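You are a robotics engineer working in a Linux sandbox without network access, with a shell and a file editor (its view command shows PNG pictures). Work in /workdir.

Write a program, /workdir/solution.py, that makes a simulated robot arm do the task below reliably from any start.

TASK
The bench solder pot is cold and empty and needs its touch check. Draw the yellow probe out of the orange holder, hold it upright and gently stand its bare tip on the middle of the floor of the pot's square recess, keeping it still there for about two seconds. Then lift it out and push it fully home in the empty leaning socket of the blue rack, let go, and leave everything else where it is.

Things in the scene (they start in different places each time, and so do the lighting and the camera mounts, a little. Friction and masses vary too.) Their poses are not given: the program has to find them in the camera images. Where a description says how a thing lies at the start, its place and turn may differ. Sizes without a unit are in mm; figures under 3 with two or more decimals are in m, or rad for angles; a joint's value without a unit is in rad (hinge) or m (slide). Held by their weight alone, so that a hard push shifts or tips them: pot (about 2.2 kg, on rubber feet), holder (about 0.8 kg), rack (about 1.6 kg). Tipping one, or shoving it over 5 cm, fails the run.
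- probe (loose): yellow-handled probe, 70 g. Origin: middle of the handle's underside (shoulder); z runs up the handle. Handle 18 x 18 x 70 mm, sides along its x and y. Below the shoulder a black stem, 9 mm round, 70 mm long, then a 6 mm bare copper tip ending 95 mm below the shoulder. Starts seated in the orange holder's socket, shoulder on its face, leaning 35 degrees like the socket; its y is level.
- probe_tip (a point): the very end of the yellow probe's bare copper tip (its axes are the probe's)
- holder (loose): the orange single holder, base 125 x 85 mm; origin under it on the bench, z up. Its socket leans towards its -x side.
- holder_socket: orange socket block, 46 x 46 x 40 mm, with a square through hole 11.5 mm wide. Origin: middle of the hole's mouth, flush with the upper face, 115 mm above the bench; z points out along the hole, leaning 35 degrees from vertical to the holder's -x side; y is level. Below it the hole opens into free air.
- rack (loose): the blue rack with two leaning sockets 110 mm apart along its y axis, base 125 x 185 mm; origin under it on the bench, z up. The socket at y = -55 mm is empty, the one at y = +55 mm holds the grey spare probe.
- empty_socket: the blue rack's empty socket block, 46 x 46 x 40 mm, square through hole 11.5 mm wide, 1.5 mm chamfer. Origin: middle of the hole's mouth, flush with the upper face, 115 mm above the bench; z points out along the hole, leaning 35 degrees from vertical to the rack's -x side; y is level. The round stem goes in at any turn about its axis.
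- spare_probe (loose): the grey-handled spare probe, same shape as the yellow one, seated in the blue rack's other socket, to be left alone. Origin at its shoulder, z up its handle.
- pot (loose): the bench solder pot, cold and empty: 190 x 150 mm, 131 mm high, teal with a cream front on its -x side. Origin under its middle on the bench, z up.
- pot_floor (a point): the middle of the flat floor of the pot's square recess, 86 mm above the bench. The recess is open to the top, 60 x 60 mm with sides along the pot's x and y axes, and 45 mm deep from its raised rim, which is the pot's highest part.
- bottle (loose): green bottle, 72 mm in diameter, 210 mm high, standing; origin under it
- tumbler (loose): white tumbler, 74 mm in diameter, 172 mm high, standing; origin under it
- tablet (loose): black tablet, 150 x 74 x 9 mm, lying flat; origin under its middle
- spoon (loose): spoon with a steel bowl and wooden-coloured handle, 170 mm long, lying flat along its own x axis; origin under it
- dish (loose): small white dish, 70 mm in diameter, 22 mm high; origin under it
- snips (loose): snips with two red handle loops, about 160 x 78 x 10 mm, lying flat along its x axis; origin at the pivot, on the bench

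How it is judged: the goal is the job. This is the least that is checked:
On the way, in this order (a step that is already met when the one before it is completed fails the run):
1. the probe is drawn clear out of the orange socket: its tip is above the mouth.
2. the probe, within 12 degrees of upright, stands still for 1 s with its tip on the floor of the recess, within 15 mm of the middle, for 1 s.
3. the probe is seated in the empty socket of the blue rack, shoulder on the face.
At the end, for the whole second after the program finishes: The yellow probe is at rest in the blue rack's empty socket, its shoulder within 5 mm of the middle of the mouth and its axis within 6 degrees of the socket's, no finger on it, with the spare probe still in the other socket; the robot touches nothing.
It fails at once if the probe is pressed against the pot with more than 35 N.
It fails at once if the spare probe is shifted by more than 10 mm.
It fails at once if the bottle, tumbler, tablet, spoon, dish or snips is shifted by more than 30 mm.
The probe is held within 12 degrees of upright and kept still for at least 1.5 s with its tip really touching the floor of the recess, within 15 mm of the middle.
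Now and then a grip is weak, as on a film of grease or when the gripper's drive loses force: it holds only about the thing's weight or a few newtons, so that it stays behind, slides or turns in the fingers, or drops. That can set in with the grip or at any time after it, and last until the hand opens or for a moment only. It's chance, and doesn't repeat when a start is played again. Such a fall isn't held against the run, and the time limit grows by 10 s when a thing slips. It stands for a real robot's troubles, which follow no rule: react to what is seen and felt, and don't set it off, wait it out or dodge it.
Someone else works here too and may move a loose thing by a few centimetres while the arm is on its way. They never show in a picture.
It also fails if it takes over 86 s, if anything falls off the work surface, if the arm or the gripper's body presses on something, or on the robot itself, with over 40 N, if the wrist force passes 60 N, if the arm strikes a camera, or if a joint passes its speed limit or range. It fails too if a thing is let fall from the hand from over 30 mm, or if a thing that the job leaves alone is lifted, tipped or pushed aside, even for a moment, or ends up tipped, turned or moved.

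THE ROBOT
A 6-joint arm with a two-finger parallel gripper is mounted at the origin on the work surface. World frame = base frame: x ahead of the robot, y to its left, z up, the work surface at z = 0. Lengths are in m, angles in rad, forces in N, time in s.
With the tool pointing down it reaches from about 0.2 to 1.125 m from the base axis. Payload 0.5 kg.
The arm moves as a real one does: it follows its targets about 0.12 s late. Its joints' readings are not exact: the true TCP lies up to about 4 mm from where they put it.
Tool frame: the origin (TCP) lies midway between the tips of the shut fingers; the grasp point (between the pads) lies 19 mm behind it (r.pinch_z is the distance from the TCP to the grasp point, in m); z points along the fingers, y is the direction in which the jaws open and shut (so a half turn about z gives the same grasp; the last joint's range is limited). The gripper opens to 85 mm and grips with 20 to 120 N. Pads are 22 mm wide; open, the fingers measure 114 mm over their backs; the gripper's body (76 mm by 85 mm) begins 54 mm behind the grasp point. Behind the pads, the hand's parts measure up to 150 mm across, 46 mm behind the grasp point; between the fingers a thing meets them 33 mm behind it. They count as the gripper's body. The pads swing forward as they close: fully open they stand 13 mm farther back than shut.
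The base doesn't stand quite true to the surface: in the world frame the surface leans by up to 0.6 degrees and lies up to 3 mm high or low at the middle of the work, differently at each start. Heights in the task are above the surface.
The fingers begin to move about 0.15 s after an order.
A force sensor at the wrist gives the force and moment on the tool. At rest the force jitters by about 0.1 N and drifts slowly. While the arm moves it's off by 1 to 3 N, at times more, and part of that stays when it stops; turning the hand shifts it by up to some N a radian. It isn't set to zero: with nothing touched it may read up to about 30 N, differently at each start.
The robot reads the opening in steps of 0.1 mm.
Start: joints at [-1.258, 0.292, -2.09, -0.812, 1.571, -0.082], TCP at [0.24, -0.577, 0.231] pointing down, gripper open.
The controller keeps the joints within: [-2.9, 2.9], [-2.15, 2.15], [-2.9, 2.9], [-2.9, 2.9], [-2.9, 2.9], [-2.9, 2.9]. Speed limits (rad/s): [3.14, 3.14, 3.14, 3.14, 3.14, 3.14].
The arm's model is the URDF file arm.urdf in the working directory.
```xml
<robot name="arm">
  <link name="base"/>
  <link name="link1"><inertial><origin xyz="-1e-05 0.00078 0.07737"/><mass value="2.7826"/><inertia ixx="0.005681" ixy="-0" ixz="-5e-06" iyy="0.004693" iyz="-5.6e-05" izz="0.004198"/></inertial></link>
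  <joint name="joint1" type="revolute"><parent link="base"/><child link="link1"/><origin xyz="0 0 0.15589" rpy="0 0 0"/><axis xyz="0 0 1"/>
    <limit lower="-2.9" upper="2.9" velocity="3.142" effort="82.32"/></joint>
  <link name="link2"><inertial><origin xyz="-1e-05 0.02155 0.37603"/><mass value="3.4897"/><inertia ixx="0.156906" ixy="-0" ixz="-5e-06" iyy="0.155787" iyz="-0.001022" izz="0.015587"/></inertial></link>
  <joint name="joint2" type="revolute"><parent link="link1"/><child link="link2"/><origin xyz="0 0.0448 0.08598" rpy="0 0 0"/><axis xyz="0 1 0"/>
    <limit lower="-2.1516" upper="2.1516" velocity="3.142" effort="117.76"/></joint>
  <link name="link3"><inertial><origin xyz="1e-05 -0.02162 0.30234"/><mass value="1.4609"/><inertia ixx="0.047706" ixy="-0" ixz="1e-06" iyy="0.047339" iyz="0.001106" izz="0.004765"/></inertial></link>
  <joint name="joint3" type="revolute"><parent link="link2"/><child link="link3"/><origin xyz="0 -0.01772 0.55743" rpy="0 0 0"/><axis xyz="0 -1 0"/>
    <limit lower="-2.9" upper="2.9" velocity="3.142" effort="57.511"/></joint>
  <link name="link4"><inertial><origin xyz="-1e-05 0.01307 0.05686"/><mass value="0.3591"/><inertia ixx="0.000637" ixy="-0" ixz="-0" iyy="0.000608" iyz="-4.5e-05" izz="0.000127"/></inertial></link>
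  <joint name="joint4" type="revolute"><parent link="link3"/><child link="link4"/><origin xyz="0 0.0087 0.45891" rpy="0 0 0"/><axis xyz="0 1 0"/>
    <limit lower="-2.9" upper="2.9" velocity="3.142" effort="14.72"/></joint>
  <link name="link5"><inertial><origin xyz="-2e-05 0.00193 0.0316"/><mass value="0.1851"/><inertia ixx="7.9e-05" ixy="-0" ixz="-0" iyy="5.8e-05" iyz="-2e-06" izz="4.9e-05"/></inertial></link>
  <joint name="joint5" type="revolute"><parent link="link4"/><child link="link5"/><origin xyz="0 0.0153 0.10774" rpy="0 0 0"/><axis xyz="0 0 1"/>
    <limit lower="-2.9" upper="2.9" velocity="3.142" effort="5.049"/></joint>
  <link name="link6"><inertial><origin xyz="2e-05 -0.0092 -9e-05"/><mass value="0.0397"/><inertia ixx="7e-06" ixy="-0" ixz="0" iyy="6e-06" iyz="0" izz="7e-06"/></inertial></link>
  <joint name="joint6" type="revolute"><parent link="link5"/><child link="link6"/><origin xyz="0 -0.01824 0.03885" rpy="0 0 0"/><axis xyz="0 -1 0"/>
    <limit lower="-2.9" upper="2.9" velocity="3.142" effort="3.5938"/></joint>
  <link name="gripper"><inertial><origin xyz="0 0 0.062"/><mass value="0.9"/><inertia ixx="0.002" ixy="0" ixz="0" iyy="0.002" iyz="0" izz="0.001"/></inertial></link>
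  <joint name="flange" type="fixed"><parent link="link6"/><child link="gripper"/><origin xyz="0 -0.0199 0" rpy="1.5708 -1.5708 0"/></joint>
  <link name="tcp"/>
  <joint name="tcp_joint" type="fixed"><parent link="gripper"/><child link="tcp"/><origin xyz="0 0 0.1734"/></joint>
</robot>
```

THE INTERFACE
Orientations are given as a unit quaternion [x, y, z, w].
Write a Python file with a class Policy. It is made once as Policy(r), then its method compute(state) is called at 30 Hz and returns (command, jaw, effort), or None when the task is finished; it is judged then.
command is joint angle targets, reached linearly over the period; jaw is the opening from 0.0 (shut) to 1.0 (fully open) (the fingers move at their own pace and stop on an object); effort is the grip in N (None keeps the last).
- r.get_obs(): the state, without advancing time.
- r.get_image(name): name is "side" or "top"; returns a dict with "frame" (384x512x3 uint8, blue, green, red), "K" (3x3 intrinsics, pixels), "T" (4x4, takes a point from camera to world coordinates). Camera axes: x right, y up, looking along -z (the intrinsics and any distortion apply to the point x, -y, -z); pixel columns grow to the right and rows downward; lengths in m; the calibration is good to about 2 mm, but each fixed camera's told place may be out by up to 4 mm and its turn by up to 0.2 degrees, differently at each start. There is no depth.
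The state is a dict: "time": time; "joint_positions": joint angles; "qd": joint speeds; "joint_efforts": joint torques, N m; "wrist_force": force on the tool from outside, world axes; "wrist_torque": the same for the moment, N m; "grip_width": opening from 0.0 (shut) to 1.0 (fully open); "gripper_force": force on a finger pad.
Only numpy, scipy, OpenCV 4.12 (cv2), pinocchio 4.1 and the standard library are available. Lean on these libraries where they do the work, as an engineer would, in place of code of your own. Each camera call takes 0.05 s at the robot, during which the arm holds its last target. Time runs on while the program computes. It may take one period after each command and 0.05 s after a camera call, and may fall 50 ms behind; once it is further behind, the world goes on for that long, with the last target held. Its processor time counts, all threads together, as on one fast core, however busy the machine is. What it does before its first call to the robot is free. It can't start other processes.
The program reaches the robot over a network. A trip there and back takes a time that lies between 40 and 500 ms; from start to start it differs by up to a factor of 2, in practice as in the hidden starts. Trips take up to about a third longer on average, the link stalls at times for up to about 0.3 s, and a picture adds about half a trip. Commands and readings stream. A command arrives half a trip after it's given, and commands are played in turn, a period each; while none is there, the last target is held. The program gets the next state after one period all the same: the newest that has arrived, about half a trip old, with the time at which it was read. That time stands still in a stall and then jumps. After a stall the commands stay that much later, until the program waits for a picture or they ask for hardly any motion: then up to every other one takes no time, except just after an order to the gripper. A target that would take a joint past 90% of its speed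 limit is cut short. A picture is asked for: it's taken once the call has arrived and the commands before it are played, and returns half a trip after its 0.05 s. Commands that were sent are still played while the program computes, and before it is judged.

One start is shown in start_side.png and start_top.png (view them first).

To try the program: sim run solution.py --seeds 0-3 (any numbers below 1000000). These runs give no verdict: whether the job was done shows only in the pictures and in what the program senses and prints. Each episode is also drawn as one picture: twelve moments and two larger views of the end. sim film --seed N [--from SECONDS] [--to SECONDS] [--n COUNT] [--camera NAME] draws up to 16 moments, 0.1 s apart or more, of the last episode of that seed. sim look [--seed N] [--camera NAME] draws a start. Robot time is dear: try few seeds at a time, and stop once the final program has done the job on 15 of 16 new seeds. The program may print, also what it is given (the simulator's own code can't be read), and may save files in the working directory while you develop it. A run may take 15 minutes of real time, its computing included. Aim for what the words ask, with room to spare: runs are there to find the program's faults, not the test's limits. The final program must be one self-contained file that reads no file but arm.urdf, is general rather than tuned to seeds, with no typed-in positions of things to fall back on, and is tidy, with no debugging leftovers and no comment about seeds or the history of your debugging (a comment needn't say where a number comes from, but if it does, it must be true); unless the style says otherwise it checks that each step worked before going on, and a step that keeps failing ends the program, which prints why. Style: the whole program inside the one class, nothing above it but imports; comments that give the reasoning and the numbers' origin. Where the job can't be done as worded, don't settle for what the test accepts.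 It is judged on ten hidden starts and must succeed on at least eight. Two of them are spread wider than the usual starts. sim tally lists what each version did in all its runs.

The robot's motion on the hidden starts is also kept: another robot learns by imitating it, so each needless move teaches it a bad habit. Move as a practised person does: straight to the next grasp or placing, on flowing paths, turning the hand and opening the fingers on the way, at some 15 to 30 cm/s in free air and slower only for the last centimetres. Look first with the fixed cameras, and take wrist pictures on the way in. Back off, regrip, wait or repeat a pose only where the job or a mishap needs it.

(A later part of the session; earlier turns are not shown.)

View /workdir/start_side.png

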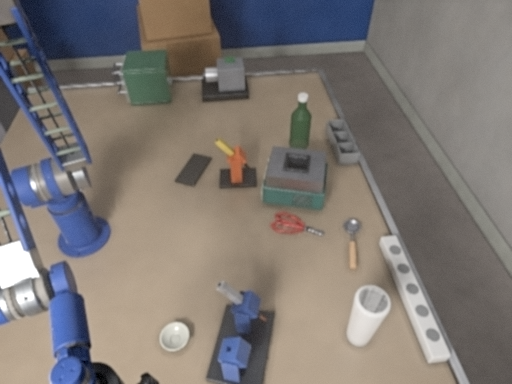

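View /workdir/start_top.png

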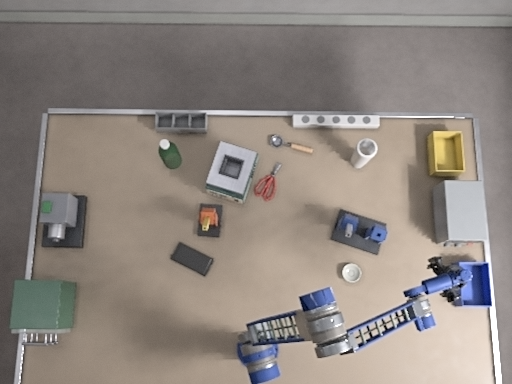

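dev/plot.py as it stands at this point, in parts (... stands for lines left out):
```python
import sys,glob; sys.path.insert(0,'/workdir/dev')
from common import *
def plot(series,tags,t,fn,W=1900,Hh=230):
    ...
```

```bash
cd /workdir; cat > solution.py <<'E'
import cv2
import numpy as np
import pinocchio as pin
from scipy.interpolate import BPoly


class Policy:
    """Touch check of the solder pot: draw the probe, stand it in the pot, seat it in the rack.

    A pixel covers 3 to 4 mm, and cameras and arm are each a few mm out, while the socket takes
    the tip only within 4.25 mm (2.75 of play, 1.5 of chamfer). So things are measured by fitting
    rendered box models to both pictures, and before each placing the held probe is measured in
    the same pictures as its target, which cancels the camera's and the arm's errors. Contacts
    are made by feel. The job is a generator that yields once per control period.

    Poses are 4x4 matrices in metres; shapes are written in mm.
    """

    class Mishap(Exception):
        """A step didn't work; the job takes stock and tries again."""

    DT = 1 / 30
    UP = np.array([0.0, 0.0, 1.0])
    ATTEMPTS = 7

    # From the task's description.
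    LEAN = np.radians(35)
    TIP = 0.095            # shoulder to tip
    STEP = 0.025           # tip to where the thicker stem begins
    HANDLE = 0.070
    FLOOR, RIM = 0.086, 0.131
    PALM = 0.033           # grasp point to palm
    STROKE = 0.085
    LIMITS = np.array([2.9, 2.15, 2.9, 2.9, 2.9, 2.9]) - 0.05

    # Measured by fitting the models to pictures.
    MOUTH_X = -0.012       # a socket's mouth from the middle of its base plate
    SAG = np.radians(3.6)  # a seated probe droops by its play, 2.5 mm over the 40 mm hole
    BLUR = {"side": 0.95, "top": 0.75}  # pixels

    # Share of a disagreement in x and y between the cameras that is laid on the top one. The
    # side camera is nearer, but it looks along y and so mistakes errors of height for y.
    TOP_BLAME = np.array([0.55, 0.3])
    OVERSAMPLE = 4

    GRASP_Z = 0.046        # leaves 9 mm to the palm, which backs the probe up if the grip yields
    JAW_OPEN = 0.050
    GRIP = 60.0
    CRUISE, ACCEL = 0.28, 0.8
    HOVER = 0.030          # stand-off for pictures; still clear if the target was moved a few cm

    def __init__(self, r):
        cv2.setNumThreads(1)
        self.r = r
        self.arm = pin.buildModelFromUrdf("arm.urdf")
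        self.data = self.arm.createData()
        self.tcp = self.arm.getFrameId("tcp")
        self.make_shapes()
        self.make_marks()
        self.at = {}          # pose of each thing
        self.split = {}       # where the side camera sees a thing, less where the top one does
        self.held = None      # the probe's pose in the tool frame while it is in the hand
        self.jaw = self.STROKE
        self.state = self.q = self.tare = None
        self.forces = []
        self.stale = 0
        self.steps = self.job()

    def compute(self, state):
        if self.state is None:
            self.q = np.array(state["joint_positions"])
        fresh = self.state is None or state["time"] > self.state["time"]
        self.stale = 0 if fresh else self.stale + 1
        if fresh:
            self.forces = self.forces[-5:] + [np.array(state["wrist_force"])]
        self.state = state
        try:
            next(self.steps)
        except StopIteration:
            return None
        return self.q, self.jaw / self.STROKE, self.GRIP

    def say(self, text):
        print(f"{self.state['time']:5.1f} s  {text}")

    # ------------------------------------------------------------------ the job

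    def job(self):
        touched, lost = False, False
        for _ in range(self.ATTEMPTS):
            try:
                if not self.at:
                    self.survey()
                if self.held is None:
                    probe = (yield from self.hunt()) if lost else self.seated("holder")
                    if touched and self.is_home(probe):
                        self.say("done: the probe has slid home in the rack")
                        return
                    searched, lost = lost, True
                    yield from self.pick(probe, searched)
                if not touched:
                    yield from self.touch_pot()
                    touched = True
                yield from self.stow()
                self.say("done: the probe is home in the rack")
                return
            except self.Mishap as mishap:
                self.say(f"mishap: {mishap}")
                why = mishap
        self.say(f"giving up after {self.ATTEMPTS} attempts: {why}")

    def survey(self):
        views = self.look()
        found = {name: self.search(views, name) for name in self.marks}
        for name in ("holder", "rack", "pot"):
            if found[name][1] < 0.45:
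                raise self.Mishap(f"the {name} is not to be seen")
        self.at = {name: T for name, (T, score) in found.items() if score >= 0.45}
        for name in ("pot", "holder", "rack"):
            self.measure(views, name, self.at[name])
            self.say(f"{name} at {self.describe(self.at[name])}")

    def pick(self, probe, searched):
        """Grasp the probe; `searched` says that it may lie anywhere, not just seated."""
        grasp, on_top = self.plan_grasp(probe)
        run_in = self.HOVER + (0.02 if on_top else self.HANDLE - self.GRASP_Z + self.r.pinch_z)
        self.jaw = self.JAW_OPEN
        hand = probe @ grasp
        yield from self.travel(hand @ self.along(-run_in), -hand[:3, 2])
        views = yield from self.pause_and_look()
        if searched:
            probe = self.find_probe(views, probe)
        else:
            probe = self.seated("holder") if self.relocate(views, "holder") else None
        if probe is None:
            raise self.Mishap("the probe is no longer where it was seen")
        hand = probe @ grasp
        if on_top:
            # The heights are too unsure for 4 mm under the fingertips: feel for the support, and
            # leave room for the pads, which swing forward as they close.
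            yield from self.travel(hand @ self.along(-0.025), -hand[:3, 2], margin=-1)
            depth, blocked = yield from self.feed(hand, hand[:3, 2], [0.0], 0.005, 0.012, 3.0, 0)
            if blocked:
                yield from self.slide(self.shifted(hand @ self.along(depth), 0.005 * self.UP))
        else:
            yield from self.travel(hand, -hand[:3, 2], run_in=run_in - self.HOVER, margin=-1)
        yield from self.close()
        self.held = np.linalg.inv(self.fk(self.q)) @ probe
        self.held[1, 3] = 0.0
        self.say(f"gripped at {self.width() * 1000:.1f} mm")

    def close(self):
        """Close without a knock, letting the handle draw the hand to its middle."""
        for tick in range(60):
            self.jaw = max(0.0, self.jaw - 0.055 * self.DT)
            if tick == 10:
                self.zero_force()
            if tick > 10:
                hand = self.fk(self.q)
                self.command(self.shifted(hand, self.give_way(hand[:3, 2])))
            yield
            if self.jaw == 0 and (self.state["gripper_force"] > 0.5 * self.GRIP or tick > 45):
                break
        if not 0.014 < self.width() < 0.027:    # the handle is 18 mm across, 25 over its corners
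            raise self.Mishap(f"the fingers closed to {self.width() * 1000:.0f} mm")

    def touch_pot(self):
        # Turned halfway between holder and rack, the hand makes no detour.
        yaw = (self.yaw(self.at["holder"]) + self.yaw(self.at["rack"])) / 2

        def standing():
            return self.pose(self.at["pot"][:3, 3] + (self.FLOOR + self.TIP) * self.UP, yaw * self.UP)

        hand, _ = yield from self.hover("pot", standing, self.RIM - self.FLOOR + self.HOVER)
        # 8 mm/s: with 0.3 s of delay and the arm's 4 N/mm (both measured) that peaks near 10 N.
        reach = self.palm_gap() + 0.012
        depth, blocked = yield from self.feed(hand, -self.UP, [0.0], reach, 0.008, 4.0, 0.4)
        if not blocked or depth < -0.015:
            raise self.Mishap(f"no floor where expected (stopped {depth * 1000:+.0f} mm past it)")

        # The two seconds of standing pay for a check of the probe and a fresh look at the rack.
        since = self.state["time"]
        views = self.look()
        self.relocate(views, "rack", views_are_poor=True)
        probe = self.measure_held(views, "pot")
        tilt = np.degrees(np.arccos(min(1.0, probe[2, 2])))
        off = np.linalg.norm(self.apply(probe, -self.TIP * self.UP)[:2] - self.at["pot"][:2, 3])
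        if tilt > 8 or off > 0.011:
            raise self.Mishap(f"the probe stands {tilt:.0f} deg askew, {off * 1000:.0f} mm off")
        while self.state["time"] < since + 1.8:
            yield
            self.check_grip()
            if self.force()[2] < 1.2:
                _, blocked = yield from self.feed(hand, -self.UP, [0.0], reach, 0.008, 4.0, 0.4)
                if not blocked:
                    raise self.Mishap("the tip lost the floor")
                since = self.state["time"]
        self.say(f"stood on the floor with {self.force()[2]:.1f} N, {tilt:.1f} deg from upright, "
                 f"{off * 1000:.1f} mm from the middle, {depth * 1000:+.1f} mm deeper than expected")

    def stow(self):
        # Should the tip miss, the later tries aim around the measured place.
        for aim in ((0, 0), (0, 0), (0, 4), (0, -4), (4, 0), (-4, 0)):
            def home():
                return self.socket("rack") @ self.pose(np.r_[aim, 0] / 1000)

            hand, axis = yield from self.hover("rack", home, self.TIP + self.HOVER)
            gates = [-self.TIP, self.STEP - self.TIP, 0.0]
            reach = self.palm_gap() + 0.008
            depth, blocked = yield from self.feed(hand, -axis, gates, reach, 0.016, 6.0, 0.3)
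            if depth > -0.008:
                break
            self.say(f"blocked {-depth * 1000:.0f} mm short of home")
        else:
            raise self.Mishap("the probe won't go into the socket")
        self.say(f"pushed home with {self.force() @ axis:.1f} N, {depth * 1000:+.1f} mm deeper than expected")

        self.held = None
        self.jaw = self.JAW_OPEN
        for _ in range(45):
            yield
            if self.width() > 0.028:
                break
        hand = self.fk(self.q)
        yield from self.slide(hand @ self.along(-0.075), self.CRUISE)
        probe = self.find_probe((yield from self.pause_and_look()), self.seated("rack"))
        if probe is None or not self.is_home(probe):
            raise self.Mishap("the probe isn't seated after letting go")

    def hover(self, name, target, height):
        """Bring the probe `height` above its pose `target()` on a thing, and measure both there.

        Returns the hand's pose that puts the probe on the target, and the target's axis.
        """
        for _ in range(4):
            roll = self.plan_roll(target(), height)
            probe = target() @ roll @ self.along(height)
            yield from self.travel(probe @ np.linalg.inv(self.held), probe[:3, 2])
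            views = yield from self.pause_and_look()
            if not self.relocate(views, name):
                raise self.Mishap(f"the {name} is not to be seen")
            seen = self.measure_held(views, name)
            error = np.linalg.inv(target() @ roll) @ seen
            tip = self.apply(error, -self.TIP * self.UP) + self.TIP * self.UP
            tilt = np.degrees(np.arccos(min(1.0, error[2, 2])))
            self.say(f"over the {name}: tip off by {np.round((tip - height * self.UP) * 1000, 1)} mm, "
                     f"{tilt:.1f} deg")
            # Small errors are taken out on the way in; after large ones it pays to look again.
            if np.linalg.norm(tip[:2]) < 0.014 and tilt < 7 and tip[2] > height - 0.015:
                return target() @ roll @ np.linalg.inv(self.held), target()[:3, 2]
        raise self.Mishap(f"the probe won't stay lined up over the {name}")

    def hunt(self):
        """Find a probe that got away, moving the arm out of the cameras' way if need be."""
        self.jaw = self.JAW_OPEN
        yield from self.wait(0.6)    # a fall from 0.25 m and its bounces
        here = self.fk(self.q)
        azimuth = np.arctan2(here[1, 3], here[0, 3])
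        for swing in (None, 0.0, -0.7, 0.7):
            if swing is not None:
                aside = self.pose(turn=(azimuth + swing) * self.UP) @ self.pose((0.33, 0, 0.3), (0, np.pi - 0.3, 0))
                options = [aside, aside @ self.pose(turn=np.pi * self.UP)]
                goal = min(options, key=lambda T: self.effort(self.reach(T)))
                yield from self.travel(goal, self.UP)
            probe = self.find_probe((yield from self.pause_and_look()), both=swing is None or swing == 0)
            if probe is not None:
                self.say(f"probe found at {self.describe(probe)}")
                return probe
        raise self.Mishap("the probe is not to be seen")

    # ------------------------------------------------------------------ where things belong

    def socket(self, name):
        y = -0.055 if name == "rack" else 0.0
        return self.at[name] @ self.mouth(y)

    def mouth(self, y):
        return self.pose((self.MOUTH_X, y, 0.115), (0, -self.LEAN, 0))

    def droop(self):
        """A seated probe in its socket's frame: tipped about the middle of the hole."""
        return self.pose((0, 0, -0.02), (0, -self.SAG, 0)) @ self.along(0.0205)

    def seated(self, name):
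        return self.socket(name) @ self.droop()

    def socket_around(self, probe):
        """The name of the socket that the probe sticks in, and how far it is from home."""
        for name in ("holder", "rack"):
            local = np.linalg.inv(self.socket(name)) @ probe
            out = local[2, 3]
            if local[2, 2] > 0.95 and -0.015 < out < self.TIP + 0.004:
                if np.linalg.norm(local[:2, 3] - local[:2, 2] * out) < 0.010:
                    return name, out
        return None, None

    def is_home(self, probe):
        name, out = self.socket_around(probe)
        return name == "rack" and out < 0.005

    def palm_gap(self):
        """How far the held probe could slide back before the palm, or else the fingertips, stop it."""
        top = self.apply(self.held, self.HANDLE * self.UP)[2]
        return float(np.clip(top + self.r.pinch_z + self.PALM, 0.0, 0.03))

    # ------------------------------------------------------------------ planning

    def plan_grasp(self, probe):
        """The tool's pose in the probe's frame, and whether it comes down on a lying probe.

        End-on is best, as the palm backs the probe up and the cameras see it. A lying probe is
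        taken from above, as nearly end-on as hand and wrist have room for.
        """
        for margin in (0.002, -0.004, -0.012):
            for tilt in np.radians([0, 25, 45, 60, 75, 90, 105]):
                # Tilted, the pads' lowest corner (they are 22 mm wide) goes 5 mm below the axis.
                rise = self.r.pinch_z * np.sin(tilt) + 0.011 * abs(np.cos(tilt)) - 0.005 if tilt else 0
                for roll in np.radians([0, 20, -20, 45, -45]):
                    grasps = [self.pose(turn=roll * self.UP)
                              @ self.pose((rise, 0, self.GRASP_Z), (0, np.pi + tilt, 0))
                              @ self.pose(self.r.pinch_z * self.UP, flip * self.UP) for flip in (0, np.pi)]
                    grasp = min(grasps, key=lambda G: self.effort(self.reach(probe @ G)))
                    if self.is_free(probe @ grasp, margin):
                        return grasp, tilt > 0
        raise self.Mishap("there is no room to grasp the probe")

    def plan_roll(self, target, height):
        """The least turn of the probe about its own axis that leaves the arm a free pose."""
        for degrees in sorted(range(-180, 180, 20), key=abs):
            roll = self.pose(turn=np.radians(degrees) * self.UP)
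            hands = [target @ roll @ self.along(z) @ np.linalg.inv(self.held) for z in (height, 0)]
            if all(self.is_free(hand, -0.004) for hand in hands):
                return roll
        raise self.Mishap("no arm pose reaches the target")

    def reach(self, hand):
        """Joint angles for a pose, elbow up and wrist unflipped as at the start, or None."""
        seed = np.array([np.arctan2(hand[1, 3], hand[0, 3]), 0.3, -1.9, -0.9, np.pi / 2, 0.0])
        first = self.fk(seed)
        seed[5] = pin.log3(first[:3, :3].T @ hand[:3, :3])[2]
        q = self.ik(hand, seed, 60)
        q[5] = (q[5] + np.pi) % (2 * np.pi) - np.pi
        good = np.allclose(self.fk(q), hand, atol=1e-4) and np.all(abs(q) < self.LIMITS)
        return q if good and q[2] < -0.2 and np.sin(q[4]) > 0.3 else None

    def effort(self, q):
        return np.inf if q is None else np.linalg.norm(q - self.q)

    def is_free(self, hand, margin):
        q = self.reach(hand)
        if q is None:
            return False
        balls = self.hand_balls()
        j3, j4, j5, j6 = self.joints(q)[1:]
        centres = np.vstack([self.apply(hand, balls[:, :3]), (j3 + 3 * j4) / 4, j4, j5, j6])
        return self.clearance(centres, np.r_[balls[:, 3], 0.05, 0.065, 0.045, 0.045]).min() > margin

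    def hand_balls(self):
        """Balls (x, y, z, radius) in the tool frame that stand for the hand."""
        y = (self.JAW_OPEN if self.held is None else 0.018) * 500
        half = [(9, y + 5, -2, 2), (-9, y + 5, -2, 2), (0, y + 7, -20, 11), (0, y + 14, -42, 15),
                (0, 57, -68, 19), (0, 5, -112, 40), (0, 5, -150, 40)]
        return np.vstack([half, np.multiply(half, (1, -1, 1, 1))]) / 1000

    def clearance(self, centres, radii):
        """Each ball's distance from the bench and from the things on it."""
        gaps = [centres[..., 2]]
        for name, T in self.at.items():
            local = (centres - T[:3, 3]) @ T[:3, :3]
            for x, y, half_x, half_y, top in np.array(self.bulk[name]) / 1000:
                beyond = np.stack([abs(local[..., 0] - x) - half_x, abs(local[..., 1] - y) - half_y,
                                   local[..., 2] - top], -1)
                gaps.append(np.linalg.norm(np.maximum(beyond, 0), axis=-1) + np.minimum(beyond.max(-1), 0))
        return np.min(gaps, axis=0) - radii

    def way_out(self):
        """Poses and speeds that take the hand straight clear of where it is, and their direction."""
        hand = self.fk(self.q)
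        if self.held is None:
            low = self.clearance(hand[:3, 3], 0.0) < 0.04
            return ([(hand @ self.along(-0.05), 0.15)], -hand[:3, 2]) if low else ([], self.UP)
        probe = hand @ self.held
        name, out = self.socket_around(probe)
        if name:
            # Take the droop out over the first 30 mm, which centres the stem in its play, and go
            # on 25 mm farther than needed, in case the probe slides in the fingers.
            axis = self.socket(name)[:3, 2]
            turn = self.pose(turn=np.cross(probe[:3, 2], axis))
            pivot = self.pose(probe[:3, 3] - (out + 0.02) * probe[:3, 2])
            true = pivot @ turn @ np.linalg.inv(pivot) @ hand
            rest = self.TIP + 0.025 - out
            return [(self.shifted(true, axis * rest / 4), 0.07), (self.shifted(true, axis * rest), 0.16)], axis
        tip = self.apply(probe, -self.TIP * self.UP)
        if self.clearance(tip, 0.0) > 0.01 and tip[2] > 0.1:
            return [], probe[:3, 2] if probe[2, 2] > 0.5 else self.UP
        rise = max(self.RIM + 0.015 - tip[2], 0.02)
        return [(self.shifted(hand, rise * self.UP), 0.18)], self.UP

    def travel(self, goal, side, run_in=0.0, margin=0.012):
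        """One flowing move: straight out, an arch just high enough, and in to `goal` from `side`."""
        legs, out = self.way_out() if margin > 0 else ([], None)
        hands, speeds = [self.fk(self.q)], [self.CRUISE]
        for hand, speed in legs:
            self.extend(hands, speeds, self.line(hands[-1], hand), speed)
        entry = self.shifted(goal, side * run_in)
        self.extend(hands, speeds, self.arch(hands[-1], out, entry, side, margin), self.CRUISE)
        if run_in:
            self.extend(hands, speeds, self.line(entry, goal), 0.12)
        in_socket = self.held is not None and self.socket_around(hands[0] @ self.held)[0]
        yield from self.follow(hands, speeds, out if in_socket else None)

    def slide(self, goal, speed=0.1):
        hands = [self.fk(self.q)]
        hands += self.line(hands[0], goal)
        yield from self.follow(hands, [speed] * len(hands))

    @staticmethod
    def extend(hands, speeds, more, speed):
        hands += more
        speeds += [speed] * len(more)

    def line(self, a, b):
        return [self.blend(a, b, u) for u in np.linspace(0, 1, 16)[1:]]

    def arch(self, a, out, b, side, margin):
        """A Bezier curve for the probe's tip, or the empty hand's, from pose a to pose b."""
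        balls, point = self.hand_balls(), np.zeros(3)
        if self.held is not None:
            stem = self.apply(self.held, np.outer([-self.TIP, -0.06, -0.025, 0.01], self.UP))
            balls, point = np.vstack([balls, np.c_[stem, [0.003, 0.005, 0.005, 0.012]]]), stem[0]
        # Turning as the joints would between the two ends keeps the wrist inside its range.
        q_a, q_b = self.ik(a, self.q, 30), self.reach(b)
        if q_b is None:
            raise self.Mishap("the goal is out of reach")
        u = np.linspace(0, 1, 61)[1:]
        turns = np.array([self.fk(q_a + (q_b - q_a) * w)[:3, :3] for w in self.ease(u)])
        p, q = self.apply(a, point), self.apply(b, point)
        span = np.linalg.norm(q - p)
        p1 = p + (-side if out is None else out) * min(0.04, span / 4)
        q1 = q + side * min(0.04, span / 4)
        # Mid-way, leave room for things that were moved and for a probe that has slid down.
        room = margin + min(0.025, span / 6) * np.sin(np.pi * u)
        for lift in np.arange(0, 0.3, 0.015):
            inner = [p1 + (q1 - p1) * w + lift * self.UP for w in (0.2, 0.8)]
            curve = BPoly(np.array([p, p1, *inner, q1, q])[:, None], [0, 1])(u)
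            places = curve - turns @ point
            centres = places[:, None] + balls[:, :3] @ turns.transpose(0, 2, 1)
            gaps = self.clearance(centres, balls[:, 3]).min(1)
            allowance = np.interp(u, [0, 0.3, 0.7, 1], [max(0, margin - gaps[0]) + 0.01, 0, 0,
                                                        max(0, margin - gaps[-1]) + 0.01])
            if margin < 0 or np.all(gaps + allowance > room):
                break
        else:
            raise self.Mishap("there is no free path")
        hands = np.tile(np.eye(4), (len(u), 1, 1))
        hands[:, :3, :3], hands[:, :3, 3] = turns, places
        return list(hands)

    # ------------------------------------------------------------------ moving and feeling

    def follow(self, hands, speeds, guide=None):
        """Run along poses from rest to rest; at first give way sideways to a `guide` axis."""
        path = [self.q]
        for hand in hands[1:]:
            path.append(self.ik(hand, path[-1]))
        path, places = np.array(path), np.array(hands)[:, :3, 3]
        if np.any(abs(path) > self.LIMITS + 0.04):
            raise self.Mishap("the path leaves the joints' range")
        # A radian of a joint counts as at least 0.22 m, which keeps it under half its speed limit.
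        moves = np.diff(places, axis=0)
        steps = np.maximum(np.linalg.norm(moves, axis=1), 0.22 * abs(np.diff(path, axis=0)).max(1)) + 1e-6
        bend = np.linalg.norm(np.diff(moves / steps[:, None], axis=0), axis=1) * 2 / (steps[1:] + steps[:-1])
        v = np.r_[0, np.minimum(speeds[1:-1], np.sqrt(1.2 / (bend + 1e-6))), 0]
        for i in range(1, len(v)):
            v[i] = min(v[i], np.sqrt(v[i - 1] ** 2 + 2 * self.ACCEL * steps[i - 1]))
        for i in range(len(v) - 2, -1, -1):
            v[i] = min(v[i], np.sqrt(v[i + 1] ** 2 + 2 * self.ACCEL * steps[i]))
        times, s = np.r_[0, np.cumsum(2 * steps / (v[1:] + v[:-1]))], np.r_[0, np.cumsum(steps)]
        ticks = np.interp(np.arange(-4, times[-1] / self.DT + 6) * self.DT, times, s)
        ticks = np.convolve(ticks, np.ones(5) / 5, "valid")[1:]    # rounds off the acceleration

        offset, trail = np.zeros(3), [self.q]
        level = np.mean(self.forces, axis=0)
        for done in ticks:
            if guide is not None and done < 0.06:
                offset += self.give_way(guide)
            hand = self.fk(np.array([np.interp(done, s, joint) for joint in path.T]))
            self.command(self.shifted(hand, offset * (1 - self.ease((done - 0.12) / 0.1))))
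            trail.append(self.q)
            yield
            self.check_grip()
            # The reading wanders by several N in motion, so only a quick rise counts as a bump.
            level += 0.04 * (self.forces[-1] - level)
            if np.linalg.norm(np.mean(self.forces[-3:], axis=0) - level) > 14:
                for self.q in trail[::-1][:24]:
                    yield
                raise self.Mishap("bumped into something")

    def feed(self, goal, axis, gates, reach, creep, push, dwell):
        """Advance along `axis` through the hand's pose `goal` until something firmly resists.

        Depths count from the goal. The hand creeps within 4 mm of each of the `gates`, the depths
        at which contact is to be expected, and gives up at `reach`. Once in contact it settles on
        the force `push` and keeps that for `dwell` seconds. Returns the depth and if it was blocked.
        """
        def depth_of(hand):
            return (hand[:3, 3] - goal[:3, 3]) @ axis

        start = self.fk(self.q)
        s = s0 = depth_of(start)
        start = self.shifted(start, -axis * s0)
        lining_up = np.clip(gates[0] - 0.008 - s0, 0.0, 0.025)
        if not lining_up:
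            goal = start
        offset, v, contact, firm = np.zeros(3), 0.0, None, 0
        for tick in range(450):
            # The first readings were taken before the arm began to move.
            if tick <= 5 and lining_up:
                self.zero_force()
            depth = depth_of(self.fk(self.state["joint_positions"]))
            resistance = -self.force() @ axis
            if contact is None:
                # The noise grows with speed: about 0.3 N at a creep and 1 N at 5 cm/s.
                if tick > 5 and resistance > 1.6 + 40 * v:
                    contact, since, v = depth, tick, 0.0
                    s = min(s, depth + 0.0012)    # drop the lead that the delay has built up
                else:
                    free = min(max(gate - 0.004 - s, depth - gate - 0.003 if gate < gates[-1] else 0, 0)
                               for gate in gates)
                    v = min(creep + 5 * free, 0.12, v + 0.5 * self.DT)
                    # In a stall of the link the target mustn't run on into a contact.
                    if free > 0 or (self.stale < 3 and s - depth < 0.003 + 0.45 * creep):
                        s = min(s + v * self.DT, reach + 0.004)
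                    if depth > reach:
                        return depth, False
            else:
                if tick > since + 9 and not self.stale and abs(push - resistance) > 0.2 * push:
                    s += 0.0005 * np.clip(push - resistance, -6, 6) * self.DT
                firm = firm + 1 if resistance > 0.5 * push else 0
                if firm * self.DT >= dwell + (0.3 if dwell else 0):
                    return depth, True
                if depth > contact + 0.0025:
                    contact, firm = None, 0
            if len(gates) > 1 and depth > gates[0] - 0.003 and depth < gates[-1] - 0.005:
                offset += self.give_way(axis)
            lined_up = self.ease((s - s0) / lining_up) if lining_up else 1.0
            self.command(self.shifted(self.blend(start, goal, lined_up), axis * s + offset))
            yield
            self.check_grip()
        return depth, False

    def give_way(self, axis):
        """This period's sidestep from a force across `axis`.

        0.7 mm/s per N is stable with 0.3 s of delay and the 2 N/mm measured sideways.
        """
        force = self.force()
        force = force - axis * (force @ axis)
        size = np.linalg.norm(force)
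        if self.stale or size < 1.0:
            return np.zeros(3)
        return force / size * min(size - 1.0, 8.0) * 0.0007 * self.DT

    def zero_force(self):
        self.tare = np.mean(self.forces[-4:], axis=0)

    def force(self):
        return np.mean(self.forces[-2:], axis=0) - self.tare

    def width(self):
        return self.state["grip_width"] * self.STROKE

    def check_grip(self):
        if self.held is not None and self.width() < 0.012:
            self.held = None
            raise self.Mishap("the probe slipped out of the fingers")

    def wait(self, seconds):
        for _ in range(round(seconds / self.DT)):
            yield

    def command(self, hand):
        self.q = self.ik(hand, self.q)

    # ------------------------------------------------------------------ kinematics

    def fk(self, q):
        pin.framesForwardKinematics(self.arm, self.data, np.asarray(q))
        return self.data.oMf[self.tcp].homogeneous.copy()

    def joints(self, q):
        """Where joints 2 to 6 are."""
        self.fk(q)
        return np.array([self.data.oMi[i].translation for i in range(2, 7)])

    def ik(self, hand, q, iterations=8):
        for _ in range(iterations):
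            now = self.fk(q)
            error = np.r_[hand[:3, 3] - now[:3, 3], pin.log3(hand[:3, :3] @ now[:3, :3].T)]
            if abs(error).max() < 1e-6:
                break
            J = pin.computeFrameJacobian(self.arm, self.data, q, self.tcp, pin.LOCAL_WORLD_ALIGNED)
            step = np.linalg.solve(J.T @ J + 1e-6 * np.eye(6), J.T @ error)
            q = q + step / max(1.0, abs(step).max() / 0.3)
        return q.copy()

    @staticmethod
    def pose(place=(0, 0, 0), turn=(0, 0, 0)):
        T = np.eye(4)
        T[:3, :3], T[:3, 3] = pin.exp3(np.array(turn, float)), place
        return T

    def along(self, z):
        return self.pose((0, 0, z))

    def shifted(self, T, shift):
        return self.pose(shift) @ T

    def blend(self, a, b, u):
        T = self.pose(turn=u * pin.log3(b[:3, :3] @ a[:3, :3].T)) @ a
        T[:3, 3] = a[:3, 3] + u * (b[:3, 3] - a[:3, 3])
        return T

    @staticmethod
    def ease(u):
        u = np.clip(u, 0, 1)
        return u * u * (3 - 2 * u)

    @staticmethod
    def apply(T, points):
        return points @ T[:3, :3].T + T[:3, 3]

    @staticmethod
    def yaw(T):
        return np.arctan2(T[1, 0], T[0, 0])

    def describe(self, T):
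        return f"{np.round(T[:3, 3] * 1000, 1)} mm, turned {np.degrees(self.yaw(T)):.1f} deg"

    # ------------------------------------------------------------------ shapes

    # A shape is a list of facets (name, points): four corners, and a fifth point by whose distance
    # the facet is sorted for painting. Facets of one name share a colour, which is fitted to the
    # picture; those named "" only hide what is behind them.

    @staticmethod
    def box(name, centre, size, anchor=None):
        facets = []
        for k in range(3):
            for s in (1, -1):
                corners = np.roll([[s, -1, -s], [s, 1, -s], [s, 1, s], [s, -1, s]], k, 1) * np.array(size) / 2
                points = np.vstack([corners + centre, centre if anchor is None else anchor])
                facets.append((name and f"{name}{k}{s}", points / 1000))
        return facets

    def patch(self, name, z, side):
        return self.box(name, (0, 0, z), (side, side, 0.1))[4:5]

    @staticmethod
    def rod(name, a, b, diameter):
        """A round bar, as a star of planes through its axis."""
        a, b = np.array(a, float), np.array(b, float)
        across = np.linalg.svd((b - a)[None])[2][1:] * diameter / 2
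        spokes = [across.T @ (np.cos(t), np.sin(t)) for t in np.arange(8) * np.pi / 4]
        return [(name, np.array([a + d, b + d, b - d, a - d, (a + b) / 2]) / 1000) for d in spokes]

    def put(self, T, shape, hide=False):
        return [("" if hide else name, self.apply(T, points)) for name, points in shape]

    def make_shapes(self):
        """Sizes that the task doesn't give were measured by fitting these shapes to pictures."""
        def probe(name, hidden):
            return (self.box(name + "handle", (0, 0, 35), (18, 18, 70)) + self.patch(name + "dot", 70, 5.2)
                    + self.rod(name + "stem", (0, 0, -70), (0, 0, -hidden), 8.5)
                    + self.rod(name + "tip", (0, 0, -95), (0, 0, -70), 5.5))

        def stand(name, y, filled):
            inside = self.put(self.droop(), probe(name, 40)) if filled else self.patch(name + "hole", 0, 10.5)
            shape = self.put(self.mouth(y / 1000), self.box(name + "block", (0, 0, -20), (46, 46, 40)) + inside)
            for post_y in (y - 25.2, y + 25.2):
                shape += self.box(f"{name}post{post_y}", (-3.8, post_y, 57), (35, 5.5, 93), (-0.5, post_y, 98.6))
            return shape

        def plate(width):
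            return self.box("plate", (0, 0, 5.25), (125, width, 10.5), (0, 0, -500))

        self.shapes = {
            "probe": probe("probe", 0),
            "holder": plate(85) + stand("own", 0, True),
            "empty holder": plate(85) + stand("own", 0, False),
            "rack": plate(185) + stand("spare", 55, True) + stand("empty", -55, False),
            "pot": (self.box("body", (0, 0, 45), (185, 145.5, 74), (0, 0, -200))
                    + self.box("top", (0, 0, 103.4), (168, 141, 42.8), (0, 0, 0))
                    + self.box("rim", (0, 0, 127.9), (76.5, 76.5, 6.2), (0, 0, 100))
                    + self.patch("recess", 131, 60)),
            "bottle": self.rod("", (0, 0, 0), (0, 0, 190), 72),
            "tumbler": self.rod("", (0, 0, 0), (0, 0, 172), 74),
        }
        # For path planning, boxes standing on the bench: x, y, half sizes and height.
        self.bulk = {
            "holder": [(0, 0, 63, 43, 11), (-12, 0, 19, 28, 112), (12, 0, 18, 28, 128)],
            "rack": [(0, 0, 63, 93, 11), (-12, 0, 19, 83, 112), (12, 0, 18, 83, 128), (-36, 55, 28, 10, 177)],
            "pot": [(0, 0, 95, 75, 131)],
            "bottle": [(0, 0, 36, 36, 210)],
            "tumbler": [(0, 0, 37, 37, 172)],
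        }

    def arm_shape(self, q):
        """A generous outline of the arm down to the gripper's body, which hides what is behind."""
        hand = self.fk(q)
        chain = np.vstack([self.joints(q), self.apply(hand, -0.06 * self.UP)]) * 1000
        shape = self.put(hand, self.box("", (0, 0, -78), (42, 154, 56)))
        for a, b, diameter in zip(chain, chain[1:], (150, 120, 80, 80, 95)):
            beyond = (b - a) / np.linalg.norm(b - a) * diameter / 2
            shape += self.rod("", a - beyond, b + beyond * (diameter != 95), diameter)
        for centre, length, diameter in ((chain[1], 130, 170), (chain[2], 90, 110)):
            sideways = np.array([-np.sin(q[0]), np.cos(q[0]), 0]) * length
            shape += self.rod("", centre - sideways, centre + sideways, diameter)
        return shape

    def finger_shape(self, opening, spare):
        y = opening * 500 + 7
        size = (22 + 2 * spare, 14 + spare, 52 + 2 * spare)
        return [f for s in (1, -1) for f in self.box(f"finger{s}", (0, s * (y + spare / 2), -26), size)]

    # ------------------------------------------------------------------ seeing: finding by colour

    def pause_and_look(self):
        yield from self.wait(0.1)    # the arm is 0.12 s behind its targets
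        return self.look()

    def look(self):
        views = []
        for name, blur in self.BLUR.items():
            view = dict(self.r.get_image(name), blur=blur)
            state = self.r.get_obs()
            view["hand"] = self.fk(state["joint_positions"])
            view["opening"] = state["grip_width"] * self.STROKE
            view["arm"] = self.arm_shape(state["joint_positions"])
            views.append(view)
        for view in views:
            view["colours"] = self.colour_maps(view)
        return views

    @staticmethod
    def project(view, points):
        c = (points - view["T"][:3, 3]) @ view["T"][:3, :3]
        K, depth = view["K"], np.maximum(-c[..., 2], 0.05)
        return np.stack([K[0, 2] + K[0, 0] * c[..., 0] / depth, K[1, 2] - K[1, 1] * c[..., 1] / depth], -1)

    def colour_maps(self, view):
        """How well each pixel suits each colour, 0 to 1.

        Colours are log ratios to the bench's own, which cancels the lighting. The ramps lie between
        the values seen on the things and on their surroundings. Behind the arm, all is undecided.
        """
        def ramp(a, low, high):
            return np.clip((a - low) / (high - low), 0, 1)

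        frame = view["frame"]
        bench = self.grid(np.arange(0.3, 0.8, 0.02), np.arange(-0.5, 0.5, 0.02), [0])
        u, v = np.clip(self.project(view, bench), 0, (frame.shape[1] - 1, frame.shape[0] - 1)).astype(int).T
        level = np.median(frame[v, u], axis=0).astype(np.float32)
        b, g, r = (cv2.log((plane + np.float32(4)) / (mid + 4)) for plane, mid in zip(cv2.split(frame), level))
        warm, green, light = r - b, g - (r + b) / 2, (r + g + b) / 3
        maps = {
            "orange": ramp(warm, 0.2, 0.45) * ramp(green, 0.12, 0.04),
            "blue": ramp(warm, -0.45, -0.7) * ramp(green, 0.2, 0.1),
            "teal": ramp(green, 0.04, 0.12) * ramp(warm, -0.15, -0.35),
            "green": ramp(green, 0.12, 0.25) * ramp(light, -0.2, -0.4),
            "bench": ramp(abs(warm), 0.18, 0.08) * ramp(light, -0.9, -0.6),
            "grey": ramp(abs(warm + 0.28), 0.24, 0.14) * ramp(light, -0.65, -0.35),
            "white": ramp(warm, -0.04, -0.12) * ramp(light, 0.0, 0.2),
            "dark": ramp(light, -0.25, -0.55) * ramp(abs(warm + 0.2), 0.5, 0.3),
        }
        hidden = np.zeros(frame.shape[:2], np.uint8)
        for quad in self.project(view, np.array([points[:4] for _, points in view["arm"]])):
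            cv2.fillConvexPoly(hidden, np.round(quad).astype(np.int32), 1)
        for plane in maps.values():
            plane[hidden > 0] = 0.35
        maps["yellow"] = ramp(green, 0.06, 0.16) * ramp(warm, -0.05, 0.15)
        maps["not yellow"] = 1 - maps["yellow"]
        maps["thin"] = ramp(cv2.morphologyEx(light, cv2.MORPH_BLACKHAT, np.ones((6, 6))), 0.05, 0.45)
        return maps

    @staticmethod
    def grid(*axes):
        return np.array(np.meshgrid(*axes)).reshape(len(axes), -1).T

    def make_marks(self):
        """For each thing, groups (colour, points in its frame, weight) that say how it looks."""
        def spots(*axes):
            return self.grid(*axes) / 1000

        def ring(x, y, z):
            points = spots(np.linspace(-x, x, 4), np.linspace(-y, y, 4), [z])
            return points[(abs(points[:, 0]) > x / 1200) | (abs(points[:, 1]) > y / 1200)]

        def block(y):
            return self.apply(self.mouth(y), spots([-15, 0, 15], [-17, 17], [-5, -20]))

        def handle(y):
            return self.apply(self.mouth(y) @ self.droop(), spots([0], [-4, 4], [20, 40, 60]))

        self.marks = {
            "holder": [("orange", block(0), 2), ("yellow", handle(0), 2),
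                       ("dark", ring(55, 35, 8), 1), ("bench", ring(72, 52, 0), 1)],
            "rack": [("blue", np.vstack([block(-0.055), block(0.055)]), 3), ("grey", handle(0.055), 0.5),
                     ("dark", ring(55, 85, 8), 1), ("bench", ring(72, 102, 0), 1)],
            "pot": [("dark", ring(33, 33, 131), 2), ("grey", ring(48, 48, 125), 2),
                    ("grey", ring(76, 62, 125), 1), ("teal", spots([-70, -30, 10, 80], [-73], [25, 55]), 1),
                    ("bench", ring(112, 90, 60), 1)],
            "bottle": [("green", spots([-18, 18], [-18, 18], [30, 110]), 3), ("white", spots([0], [0], [205]), 1)],
            "tumbler": [("white", ring(26, 26, 168), 1), ("white", spots([-18, 18], [-18, 18], [40, 100]), 1)],
        }
        self.probe_marks = [
            ("yellow", spots([-4, 4], [-4, 4], [5, 15]), 2), ("yellow", spots([-4, 4], [-4, 4], [30, 48, 64]), 2),
            ("not yellow", spots([0], [0], [-16, -24, 90]), 1), ("thin", spots([0], [0], np.arange(-85, -15, 8)), 2)]

    def score(self, views, marks, poses):
        """How well the marks suit each view (rows) at each pose (columns), 0 to 1."""
        total = np.zeros((len(views), len(poses)))
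        for k, view in enumerate(views):
            lens = (view["K"] * [1, -1, -1]) @ np.linalg.inv(view["T"])[:3]
            rows = (lens @ poses).astype(np.float32).transpose(1, 0, 2)
            for colour, points, weight in marks:
                u, v, depth = rows @ np.c_[points, np.ones(len(points))].T.astype(np.float32)
                total[k] += weight * cv2.remap(view["colours"][colour], u / depth, v / depth, cv2.INTER_LINEAR,
                                               borderValue=0.2).mean(1)
        return total / sum(weight for _, _, weight in marks)

    def climb(self, rate, guesses, steps, keeps):
        """Narrow down on the best parameters: try the neighbours of the best few, at halving steps."""
        around = self.grid(*[(-step, 0, step) for step in steps])
        for i, keep in enumerate(keeps):
            best = guesses[np.argsort(-rate(guesses))[:keep]]
            guesses = (best[:, None] + around * 0.6 ** i).reshape(-1, len(steps))
        rates = rate(guesses)
        return guesses[rates.argmax()], rates.max()

    @staticmethod
    def poses(places, yaw=0.0, pitch=0.0):
        """Many poses at once, turned about y by `pitch` and then about z by `yaw`."""
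        T = np.zeros((len(places), 4, 4))
        c, s, cp, sp = np.cos(yaw), np.sin(yaw), np.cos(pitch), np.sin(pitch)
        for (i, j), value in {(0, 0): c * cp, (0, 1): -s, (0, 2): c * sp, (1, 0): s * cp, (1, 1): c,
                              (1, 2): s * sp, (2, 0): -sp, (2, 2): cp, (3, 3): 1}.items():
            T[:, i, j] = value
        T[:, :places.shape[1], 3] = places
        return T

    def search(self, views, name, near=None):
        """The best pose on the bench for a thing, anywhere in reach or `near` a pose, and its score."""
        if near is None:
            turns = [0] if name in ("bottle", "tumbler") else [-0.6, 0, 0.6]
            guesses = self.grid(np.arange(0.2, 0.95, 0.016), np.arange(-0.65, 0.65, 0.016), turns)
        else:
            offsets = np.arange(-0.07, 0.071, 0.01)
            guesses = self.grid(offsets, offsets, [-0.3, 0, 0.3]) + (*near[:2, 3], self.yaw(near))

        def rate(p):
            return self.score(views, self.marks[name], self.poses(p[:, :2], p[:, 2])).mean(0)

        p, score = self.climb(rate, guesses, (0.01, 0.01, 0.2), (16, 8, 4, 3, 2))
        return self.pose((p[0], p[1], 0), p[2] * self.UP), score

    def relocate(self, views, name, views_are_poor=False):
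        """Measure a thing again, as someone may have moved it. False if it isn't there."""
        old, trued = self.at[name], self.trued(views, name)
        guess, score = self.search(trued, name, old)
        as_before = self.score(trued, self.marks[name], old[None]).mean()
        if score < 0.4:
            return False
        moved = score > as_before + 0.08
        if moved or not views_are_poor:
            self.measure(views, name, guess if moved else old)
        if np.linalg.norm(self.at[name][:3, 3] - old[:3, 3]) > 0.004:
            self.say(f"the {name} is now at {self.describe(self.at[name])}")
        return True

    def trued(self, views, name):
        """The views, each camera shifted so that both see the thing at its estimated pose."""
        shares = (self.TOP_BLAME - 1, self.TOP_BLAME)
        return [dict(view, T=self.shifted(view["T"], np.r_[share * self.split[name], 0]))
                for view, share in zip(views, shares)]

    # ------------------------------------------------------------------ seeing: measuring

    def surroundings(self, view, name=None, show=()):
        """What else is in a view: the things in `show` as they look, the rest as hiding shapes."""
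        shape = list(view["arm"])
        for other, T in self.at.items():
            if other != name:
                shape += self.put(T, self.shapes["empty holder" if other == "holder" else other], other not in show)
        return shape

    def measure(self, views, name, guess):
        """Fit a thing's place and turn, and how far the two cameras disagree about it."""
        def place(p, k):
            share = (1 - self.TOP_BLAME, -self.TOP_BLAME)[k]
            return self.pose((*(p[:2] + share * p[3:]), 0), p[2] * self.UP)

        others = []
        for view in views:
            carried = self.finger_shape(view["opening"], 4)
            if self.held is not None:
                carried += self.put(self.held, self.rod("", (0, 0, -98), (0, 0, 0), 18)
                                    + self.rod("", (0, 0, -4), (0, 0, 70), 32))
            others.append(self.surroundings(view, name) + self.put(view["hand"], carried, hide=True))
        # The disagreement is the cameras' own, so once known it hardly changes.
        doubt = 0.0007 if name in self.split else 0.02
        start = np.r_[guess[:2, 3], self.yaw(guess), self.split.get(name, (0, 0))]
        p = self.fit(views, self.shapes[name], others, place, start,
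                     (0.0015, 0.0015, 0.02, 0.003, 0.003), (0.02, 0.02, 0.3, doubt, doubt))
        self.at[name], self.split[name] = self.pose((p[0], p[1], 0), p[2] * self.UP), p[3:]

    def measure_held(self, views, name):
        """Measure the probe in the hand with the cameras trued to a thing; returns its pose."""
        views = self.trued(views, name)
        pivot = self.along(-self.r.pinch_z)
        lever = np.linalg.inv(pivot) @ self.held

        # The pads let it slide and turn in their own plane; across them only the arm's error counts.
        def rate(p):
            in_hand = pivot @ self.poses(p[:, :3], pitch=p[:, 3]) @ lever
            scores = [self.score([view], self.probe_marks, view["hand"] @ in_hand)[0] for view in views]
            return np.mean(scores, axis=0) - 0.01 * np.linalg.norm(p / (0.004, 0.003, 0.008, 0.15), axis=1)

        guesses = self.grid(np.arange(-2, 3) * 0.005, np.arange(-1, 2) * 0.005,
                            np.arange(-4, 8) * 0.005, np.arange(-20, 21) * 0.07)
        p, score = self.climb(rate, guesses, (0.003, 0.003, 0.003, 0.04), (8, 4, 2))
        if score < 0.2:
            self.say("the held probe is hidden; going by where it was")
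            return self.fk(self.state["joint_positions"]) @ self.held

        def in_hand(p):
            return pivot @ self.pose(p[:3], (p[4], p[3], 0)) @ lever

        across = self.pose((0, in_hand(np.r_[p, 0])[1, 3], 0))
        others = [self.surroundings(view, show=[name])
                  + self.put(view["hand"] @ across, self.finger_shape(0.018, 1)) for view in views]
        slipped = abs(p[3]) > 0.1 or abs(p[2]) > 0.009
        p = self.fit(views, self.shapes["probe"], others, lambda p, k: views[k]["hand"] @ in_hand(p), np.r_[p, 0],
                     (0.0015, 0.0015, 0.0015, 0.015, 0.015), (0.004, 0.003, 0.004, 0.05, 0.008),
                     np.r_[p[0], 0, p[2:], 0] if slipped else np.zeros(5))
        self.held = in_hand(p)
        return views[-1]["hand"] @ self.held

    def find_probe(self, views, near=None, both=False):
        """The loose probe's pose, with x as nearly up as can be, or None.

        It is looked for `near` a pose, or else along the sight line of each yellow spot. With
        `both`, it must show in both views.
        """
        if near is None:
            guesses = [np.c_[np.tile(place, (120, 1)), self.grid(np.arange(24) * np.pi / 12, [-1.7, -1.5, -1.2, -0.9, -0.6])]
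                       for place in self.yellow_places(views)]
            if not guesses:
                return None
        else:
            here = (*self.apply(near, 0.035 * self.UP), np.arctan2(-near[1, 2], -near[0, 2]), -np.arccos(near[2, 2]))
            offsets = np.arange(-3, 4) * 0.012
            guesses = [here + self.grid(offsets, offsets, offsets[2:5], [-0.3, 0, 0.3], [0])]

        def poses(p):
            return self.poses(p[:, :3], p[:, 3], p[:, 4]) @ self.along(-0.035)

        def rate(p):
            T = poses(p)
            lowest = np.minimum(T[:, 2, 3] - self.TIP * T[:, 2, 2], p[:, 2] - 0.009)
            return self.score(views, self.probe_marks, T).mean(0) - 10 * np.maximum(-lowest - 0.004, 0) - 0.1 * p[:, 2]

        p, _ = self.climb(rate, np.vstack(guesses)[:30000], (0.005, 0.005, 0.005, 0.13, 0.13), (12, 6, 3, 2))
        guess = poses(p[None])[0]
        name = min(self.split, key=lambda other: np.linalg.norm(self.at[other][:2, 3] - p[:2]))
        views = self.trued(views, name)
        yellow = self.score(views, self.probe_marks[:2], guess[None])[:, 0]
        if (yellow.min() if both else yellow.max()) < 0.5:
            return None

        # In a socket the stem is hidden, and the socket says more about the pose than the picture.
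        name, out = self.socket_around(guess)
        shape = self.shapes["probe"][:7] if name else self.shapes["probe"]
        others = [self.surroundings(view, show=self.split)
                  + self.put(view["hand"], self.finger_shape(view["opening"], 2), hide=True) for view in views]
        p = self.fit(views, shape, others, lambda p, k: poses(p[None])[0], p,
                     (0.0015, 0.0015, 0.0015, 0.03, 0.03), (0.01, 0.01, 0.006, 0.2, 0.15))
        probe = poses(p[None])[0]
        name, out = self.socket_around(probe)
        if name and out < 0.05:
            return self.seated(name) @ self.along(max(out, 0.0))
        return probe

    def yellow_places(self, views):
        """Points in reach, at all likely heights, on the sight lines of handle-sized yellow spots."""
        places = []
        for view in views:
            _, _, stats, centres = cv2.connectedComponentsWithStats((view["colours"]["yellow"] > 0.5).astype(np.uint8))
            for area, centre in zip(stats[1:, cv2.CC_STAT_AREA], centres[1:]):
                if 15 < area < 500:
                    sight = view["T"][:3, :3] @ (np.linalg.solve(view["K"], np.r_[centre, 1]) * (1, -1, -1))
                    places += [view["T"][:3, 3] + sight * (z - view["T"][2, 3]) / sight[2]
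                               for z in np.arange(0.009, 0.24, 0.012)]
        return [place for place in places if 0.15 < np.linalg.norm(place[:2]) < 1.1]

    def fit(self, views, shape, others, place, start, steps, doubts, expected=None):
        """Gauss-Newton fit of the parameters of `place(p, view index)`, a shape's pose, to the views.

        `steps` move the outline by about half a pixel; `doubts` are the parameters' standard
        deviations about `expected`. The first rounds are blurred to pull in from farther off.
        """
        p, steps = np.array(start, float), np.array(steps)
        expected = p.copy() if expected is None else expected
        points = np.array([facet for _, facet in shape])
        scenes = [self.stage(view, self.put(place(p, k), shape), others[k]) for k, view in enumerate(views)]
        for extra in (1.5, 1.5, 1.0, 0.6, 0, 0, 0, 0, 0, 0):
            H = np.diag((steps / doubts) ** 2)
            g = H @ ((expected - p) / steps)
            for k, (view, scene) in enumerate(zip(views, scenes)):
                if scene is not None:
                    corners = [self.project(view, self.apply(place(p + d, k), points[:, :4]))
                               for d in [0, *np.diag(steps)]]
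                    dH, dg = self.compare(view, scene, corners, extra)
                    H, g = H + dH, g + dg
            step = np.clip(np.linalg.solve(H, g), -3, 3)
            p += step * steps
            if not extra and abs(step).max() < 0.08:
                break
        return p

    def stage(self, view, shape, others):
        """The window around a shape, and the facets that show in it, from far to near."""
        names, points = zip(*(shape + others))
        points = np.array(points)
        uv = self.project(view, points[:, :4])
        own = np.arange(len(points)) < len(shape)
        low = np.maximum(uv[own].min((0, 1)) - 8, 0).astype(int)
        high = np.minimum(uv[own].max((0, 1)) + 9, view["frame"].shape[1::-1]).astype(int)
        if np.any(high - low < 12):
            return None
        a, b = uv[:, 2] - uv[:, 0], uv[:, 3] - uv[:, 1]
        shows = (a[:, 0] * b[:, 1] < a[:, 1] * b[:, 0]) & np.all(uv.max(1) > low, 1) & np.all(uv.min(1) < high, 1)
        far = np.linalg.norm(points[:, 4] - view["T"][:3, 3], axis=1)
        # A hiding shape counts only if it is in front, and then it covers everything.
        hides = np.array([not name for name in names])
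        middle = np.linalg.norm(points[:, :4].mean(1) - view["T"][:3, 3], axis=1)
        shows &= ~hides | (middle < np.median(middle[own]))
        order = [i for i in np.argsort(-np.where(hides, 0, far), kind="stable") if shows[i]]
        labels = np.unique([""] + [names[i] for i in order], return_inverse=True)[1][1:] + 1
        return {"low": low, "high": high, "uv": uv, "order": np.array(order, int), "labels": labels}

    def compare(self, view, scene, corners, extra):
        """Normal equations from one view; `corners` is the outline as is and after each step.

        Each facet gets the colour that suits the picture best, and the background is filled in from
        just outside the outline, so lighting and shadows need no model.
        """
        low, order, labels, S = scene["low"], scene["order"], scene["labels"], self.OVERSAMPLE
        w, h = scene["high"] - low
        blur = np.hypot(view["blur"], extra)

        def smooth(image, sigma):
            return cv2.GaussianBlur(image, (0, 0), sigma) if sigma else image

        def paint(canvas, outline, colours):
            uv = np.concatenate([outline, scene["uv"][len(outline):]])[order]
            for quad, colour in zip(np.round(((uv - low + 0.5) * S - 0.5) * 16).astype(np.int32), colours):
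                if colour is not None:
                    cv2.fillConvexPoly(canvas, quad, colour, cv2.LINE_8, 4)
            return canvas

        # The share of each pixel that is background (0), hidden (1) or on each facet (2...).
        n = labels.max(initial=1) + 1
        cell = (np.arange(h * S) // S * w * n)[:, None] + np.arange(w * S) // S * n
        cell = cell + paint(np.zeros((h * S, w * S), np.uint8), corners[0], labels.tolist())
        cover = np.bincount(cell.ravel(), minlength=h * w * n).astype(np.float32).reshape(h, w, n)
        cover = smooth(cover / S ** 2, blur)
        use = (cover[..., 0] < 0.99) & (cover[..., 1] < 0.05)
        if use.sum() < 20:
            return 0.0, 0.0

        picture = smooth(view["frame"][low[1]:low[1] + h, low[0]:low[0] + w].astype(np.float32), extra)
        outside = np.repeat(cover[..., :1] > 0.98, 3, axis=2).astype(np.float32)
        sums = [smooth(a, 1.5) + 1e-3 * cv2.blur(a, (21, 21)) for a in (picture * outside, outside)]
        background = np.clip(sums[0] / (sums[1] + 1e-9), 0, 255)

        # Residuals beyond some 30 grey levels are glints or shadows, and count for less.
        A, wanted = cover[use][:, 2:], (picture - background * cover[..., :1])[use]
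        weight = np.ones((len(A), 1), np.float32)
        for _ in range(2):
            solver = np.linalg.inv((A * weight).T @ A + 0.01 * np.eye(n - 2)).astype(np.float32) @ (A * weight).T
            colours = solver @ (wanted - 100) + 100
            residual = wanted - A @ colours
            weight = 1 / (1 + (residual ** 2).sum(1, keepdims=True) / 30 ** 2)

        canvas = cv2.resize(background.astype(np.uint8), None, fx=S, fy=S, interpolation=cv2.INTER_NEAREST)
        colours = [None if label == 1 else np.clip(colours[label - 2], 0, 255).tolist() for label in labels]

        def render(outline):
            image = paint(canvas.copy(), outline, colours)
            return cv2.resize(image, (w, h), interpolation=cv2.INTER_AREA).astype(np.float32)

        J = np.stack([smooth(render(moved) - render(2 * corners[0] - moved), blur)[use] / 2
                      for moved in corners[1:]], -1).reshape(len(A), -1)
        J = (J - A @ (solver @ J)).reshape(3 * len(A), -1)    # less what new colours would explain
        weighted = J.T * np.repeat(weight, 3) / 20 ** 2       # 20 levels: the models' misfit at edges
        return weighted @ J, weighted @ residual.ravel()
E
cat > dev/off.py <<'E'
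import sys,time,glob; sys.path.insert(0,'/workdir'); sys.path.insert(0,'/workdir/dev')
from common import *
import solution
np.set_printoptions(precision=1,suppress=True,linewidth=190)
class R:
    pinch_z=.0187
    def set(s,ims,st): s.ims=dict(zip(('side','top'),ims)); s.st=st
    def get_image(s,n): return {k:s.ims[n][k] for k in('frame','K','T')}
    def get_obs(s): return s.st
def mk(ims,st):
    r=R(); r.set(ims,st); P=solution.Policy(r); P.state=st; P.q=np.array(st['joint_positions']); return P
def overlay(P,views,shapes,c,h=(56,40),S=480):
    out=[]
    for v,hh in zip(views,h):
        uv=proj(v,c).astype(int); im=crop(v['frame'],uv,hh,S)
        for n,q in shapes:
            p=(P.project(v,q[:4])-(uv-hh)+.5)*S/2/hh-.5
            a,b=p[2]-p[0],p[3]-p[1]
            if a[0]*b[1]<a[1]*b[0]: cv2.polylines(im,[np.round(p*16).astype(np.int32)],True,(0,255,0) if n else (255,0,255),1,cv2.LINE_AA,4)
        out.append(im)
    return np.hstack(out)
if __name__=='__main__':
  D=load()
  for i,d in enumerate(D):
    res=[]
    for k in '01':
        P=mk([d['side'+k],d['top'+k]],d['st'][0]); P.say=lambda t:None; t=time.process_time(); P.survey(); t=time.process_time()-t
        res.append(np.array([np.r_[P.at[n][:2,3]*1000,np.degrees(P.yaw(P.at[n])),P.split[n]*1000] for n in('holder','rack','pot')]).ravel())
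    print(i,'%.2f'%t,res[0],np.abs(res[0]-res[1]).max().round(1),[(n,(P.at[n][:2,3]*1000).round()) for n in('bottle','tumbler') if n in P.at])
E
export OMP_NUM_THREADS=1 OPENBLAS_NUM_THREADS=1; python dev/off.py
```

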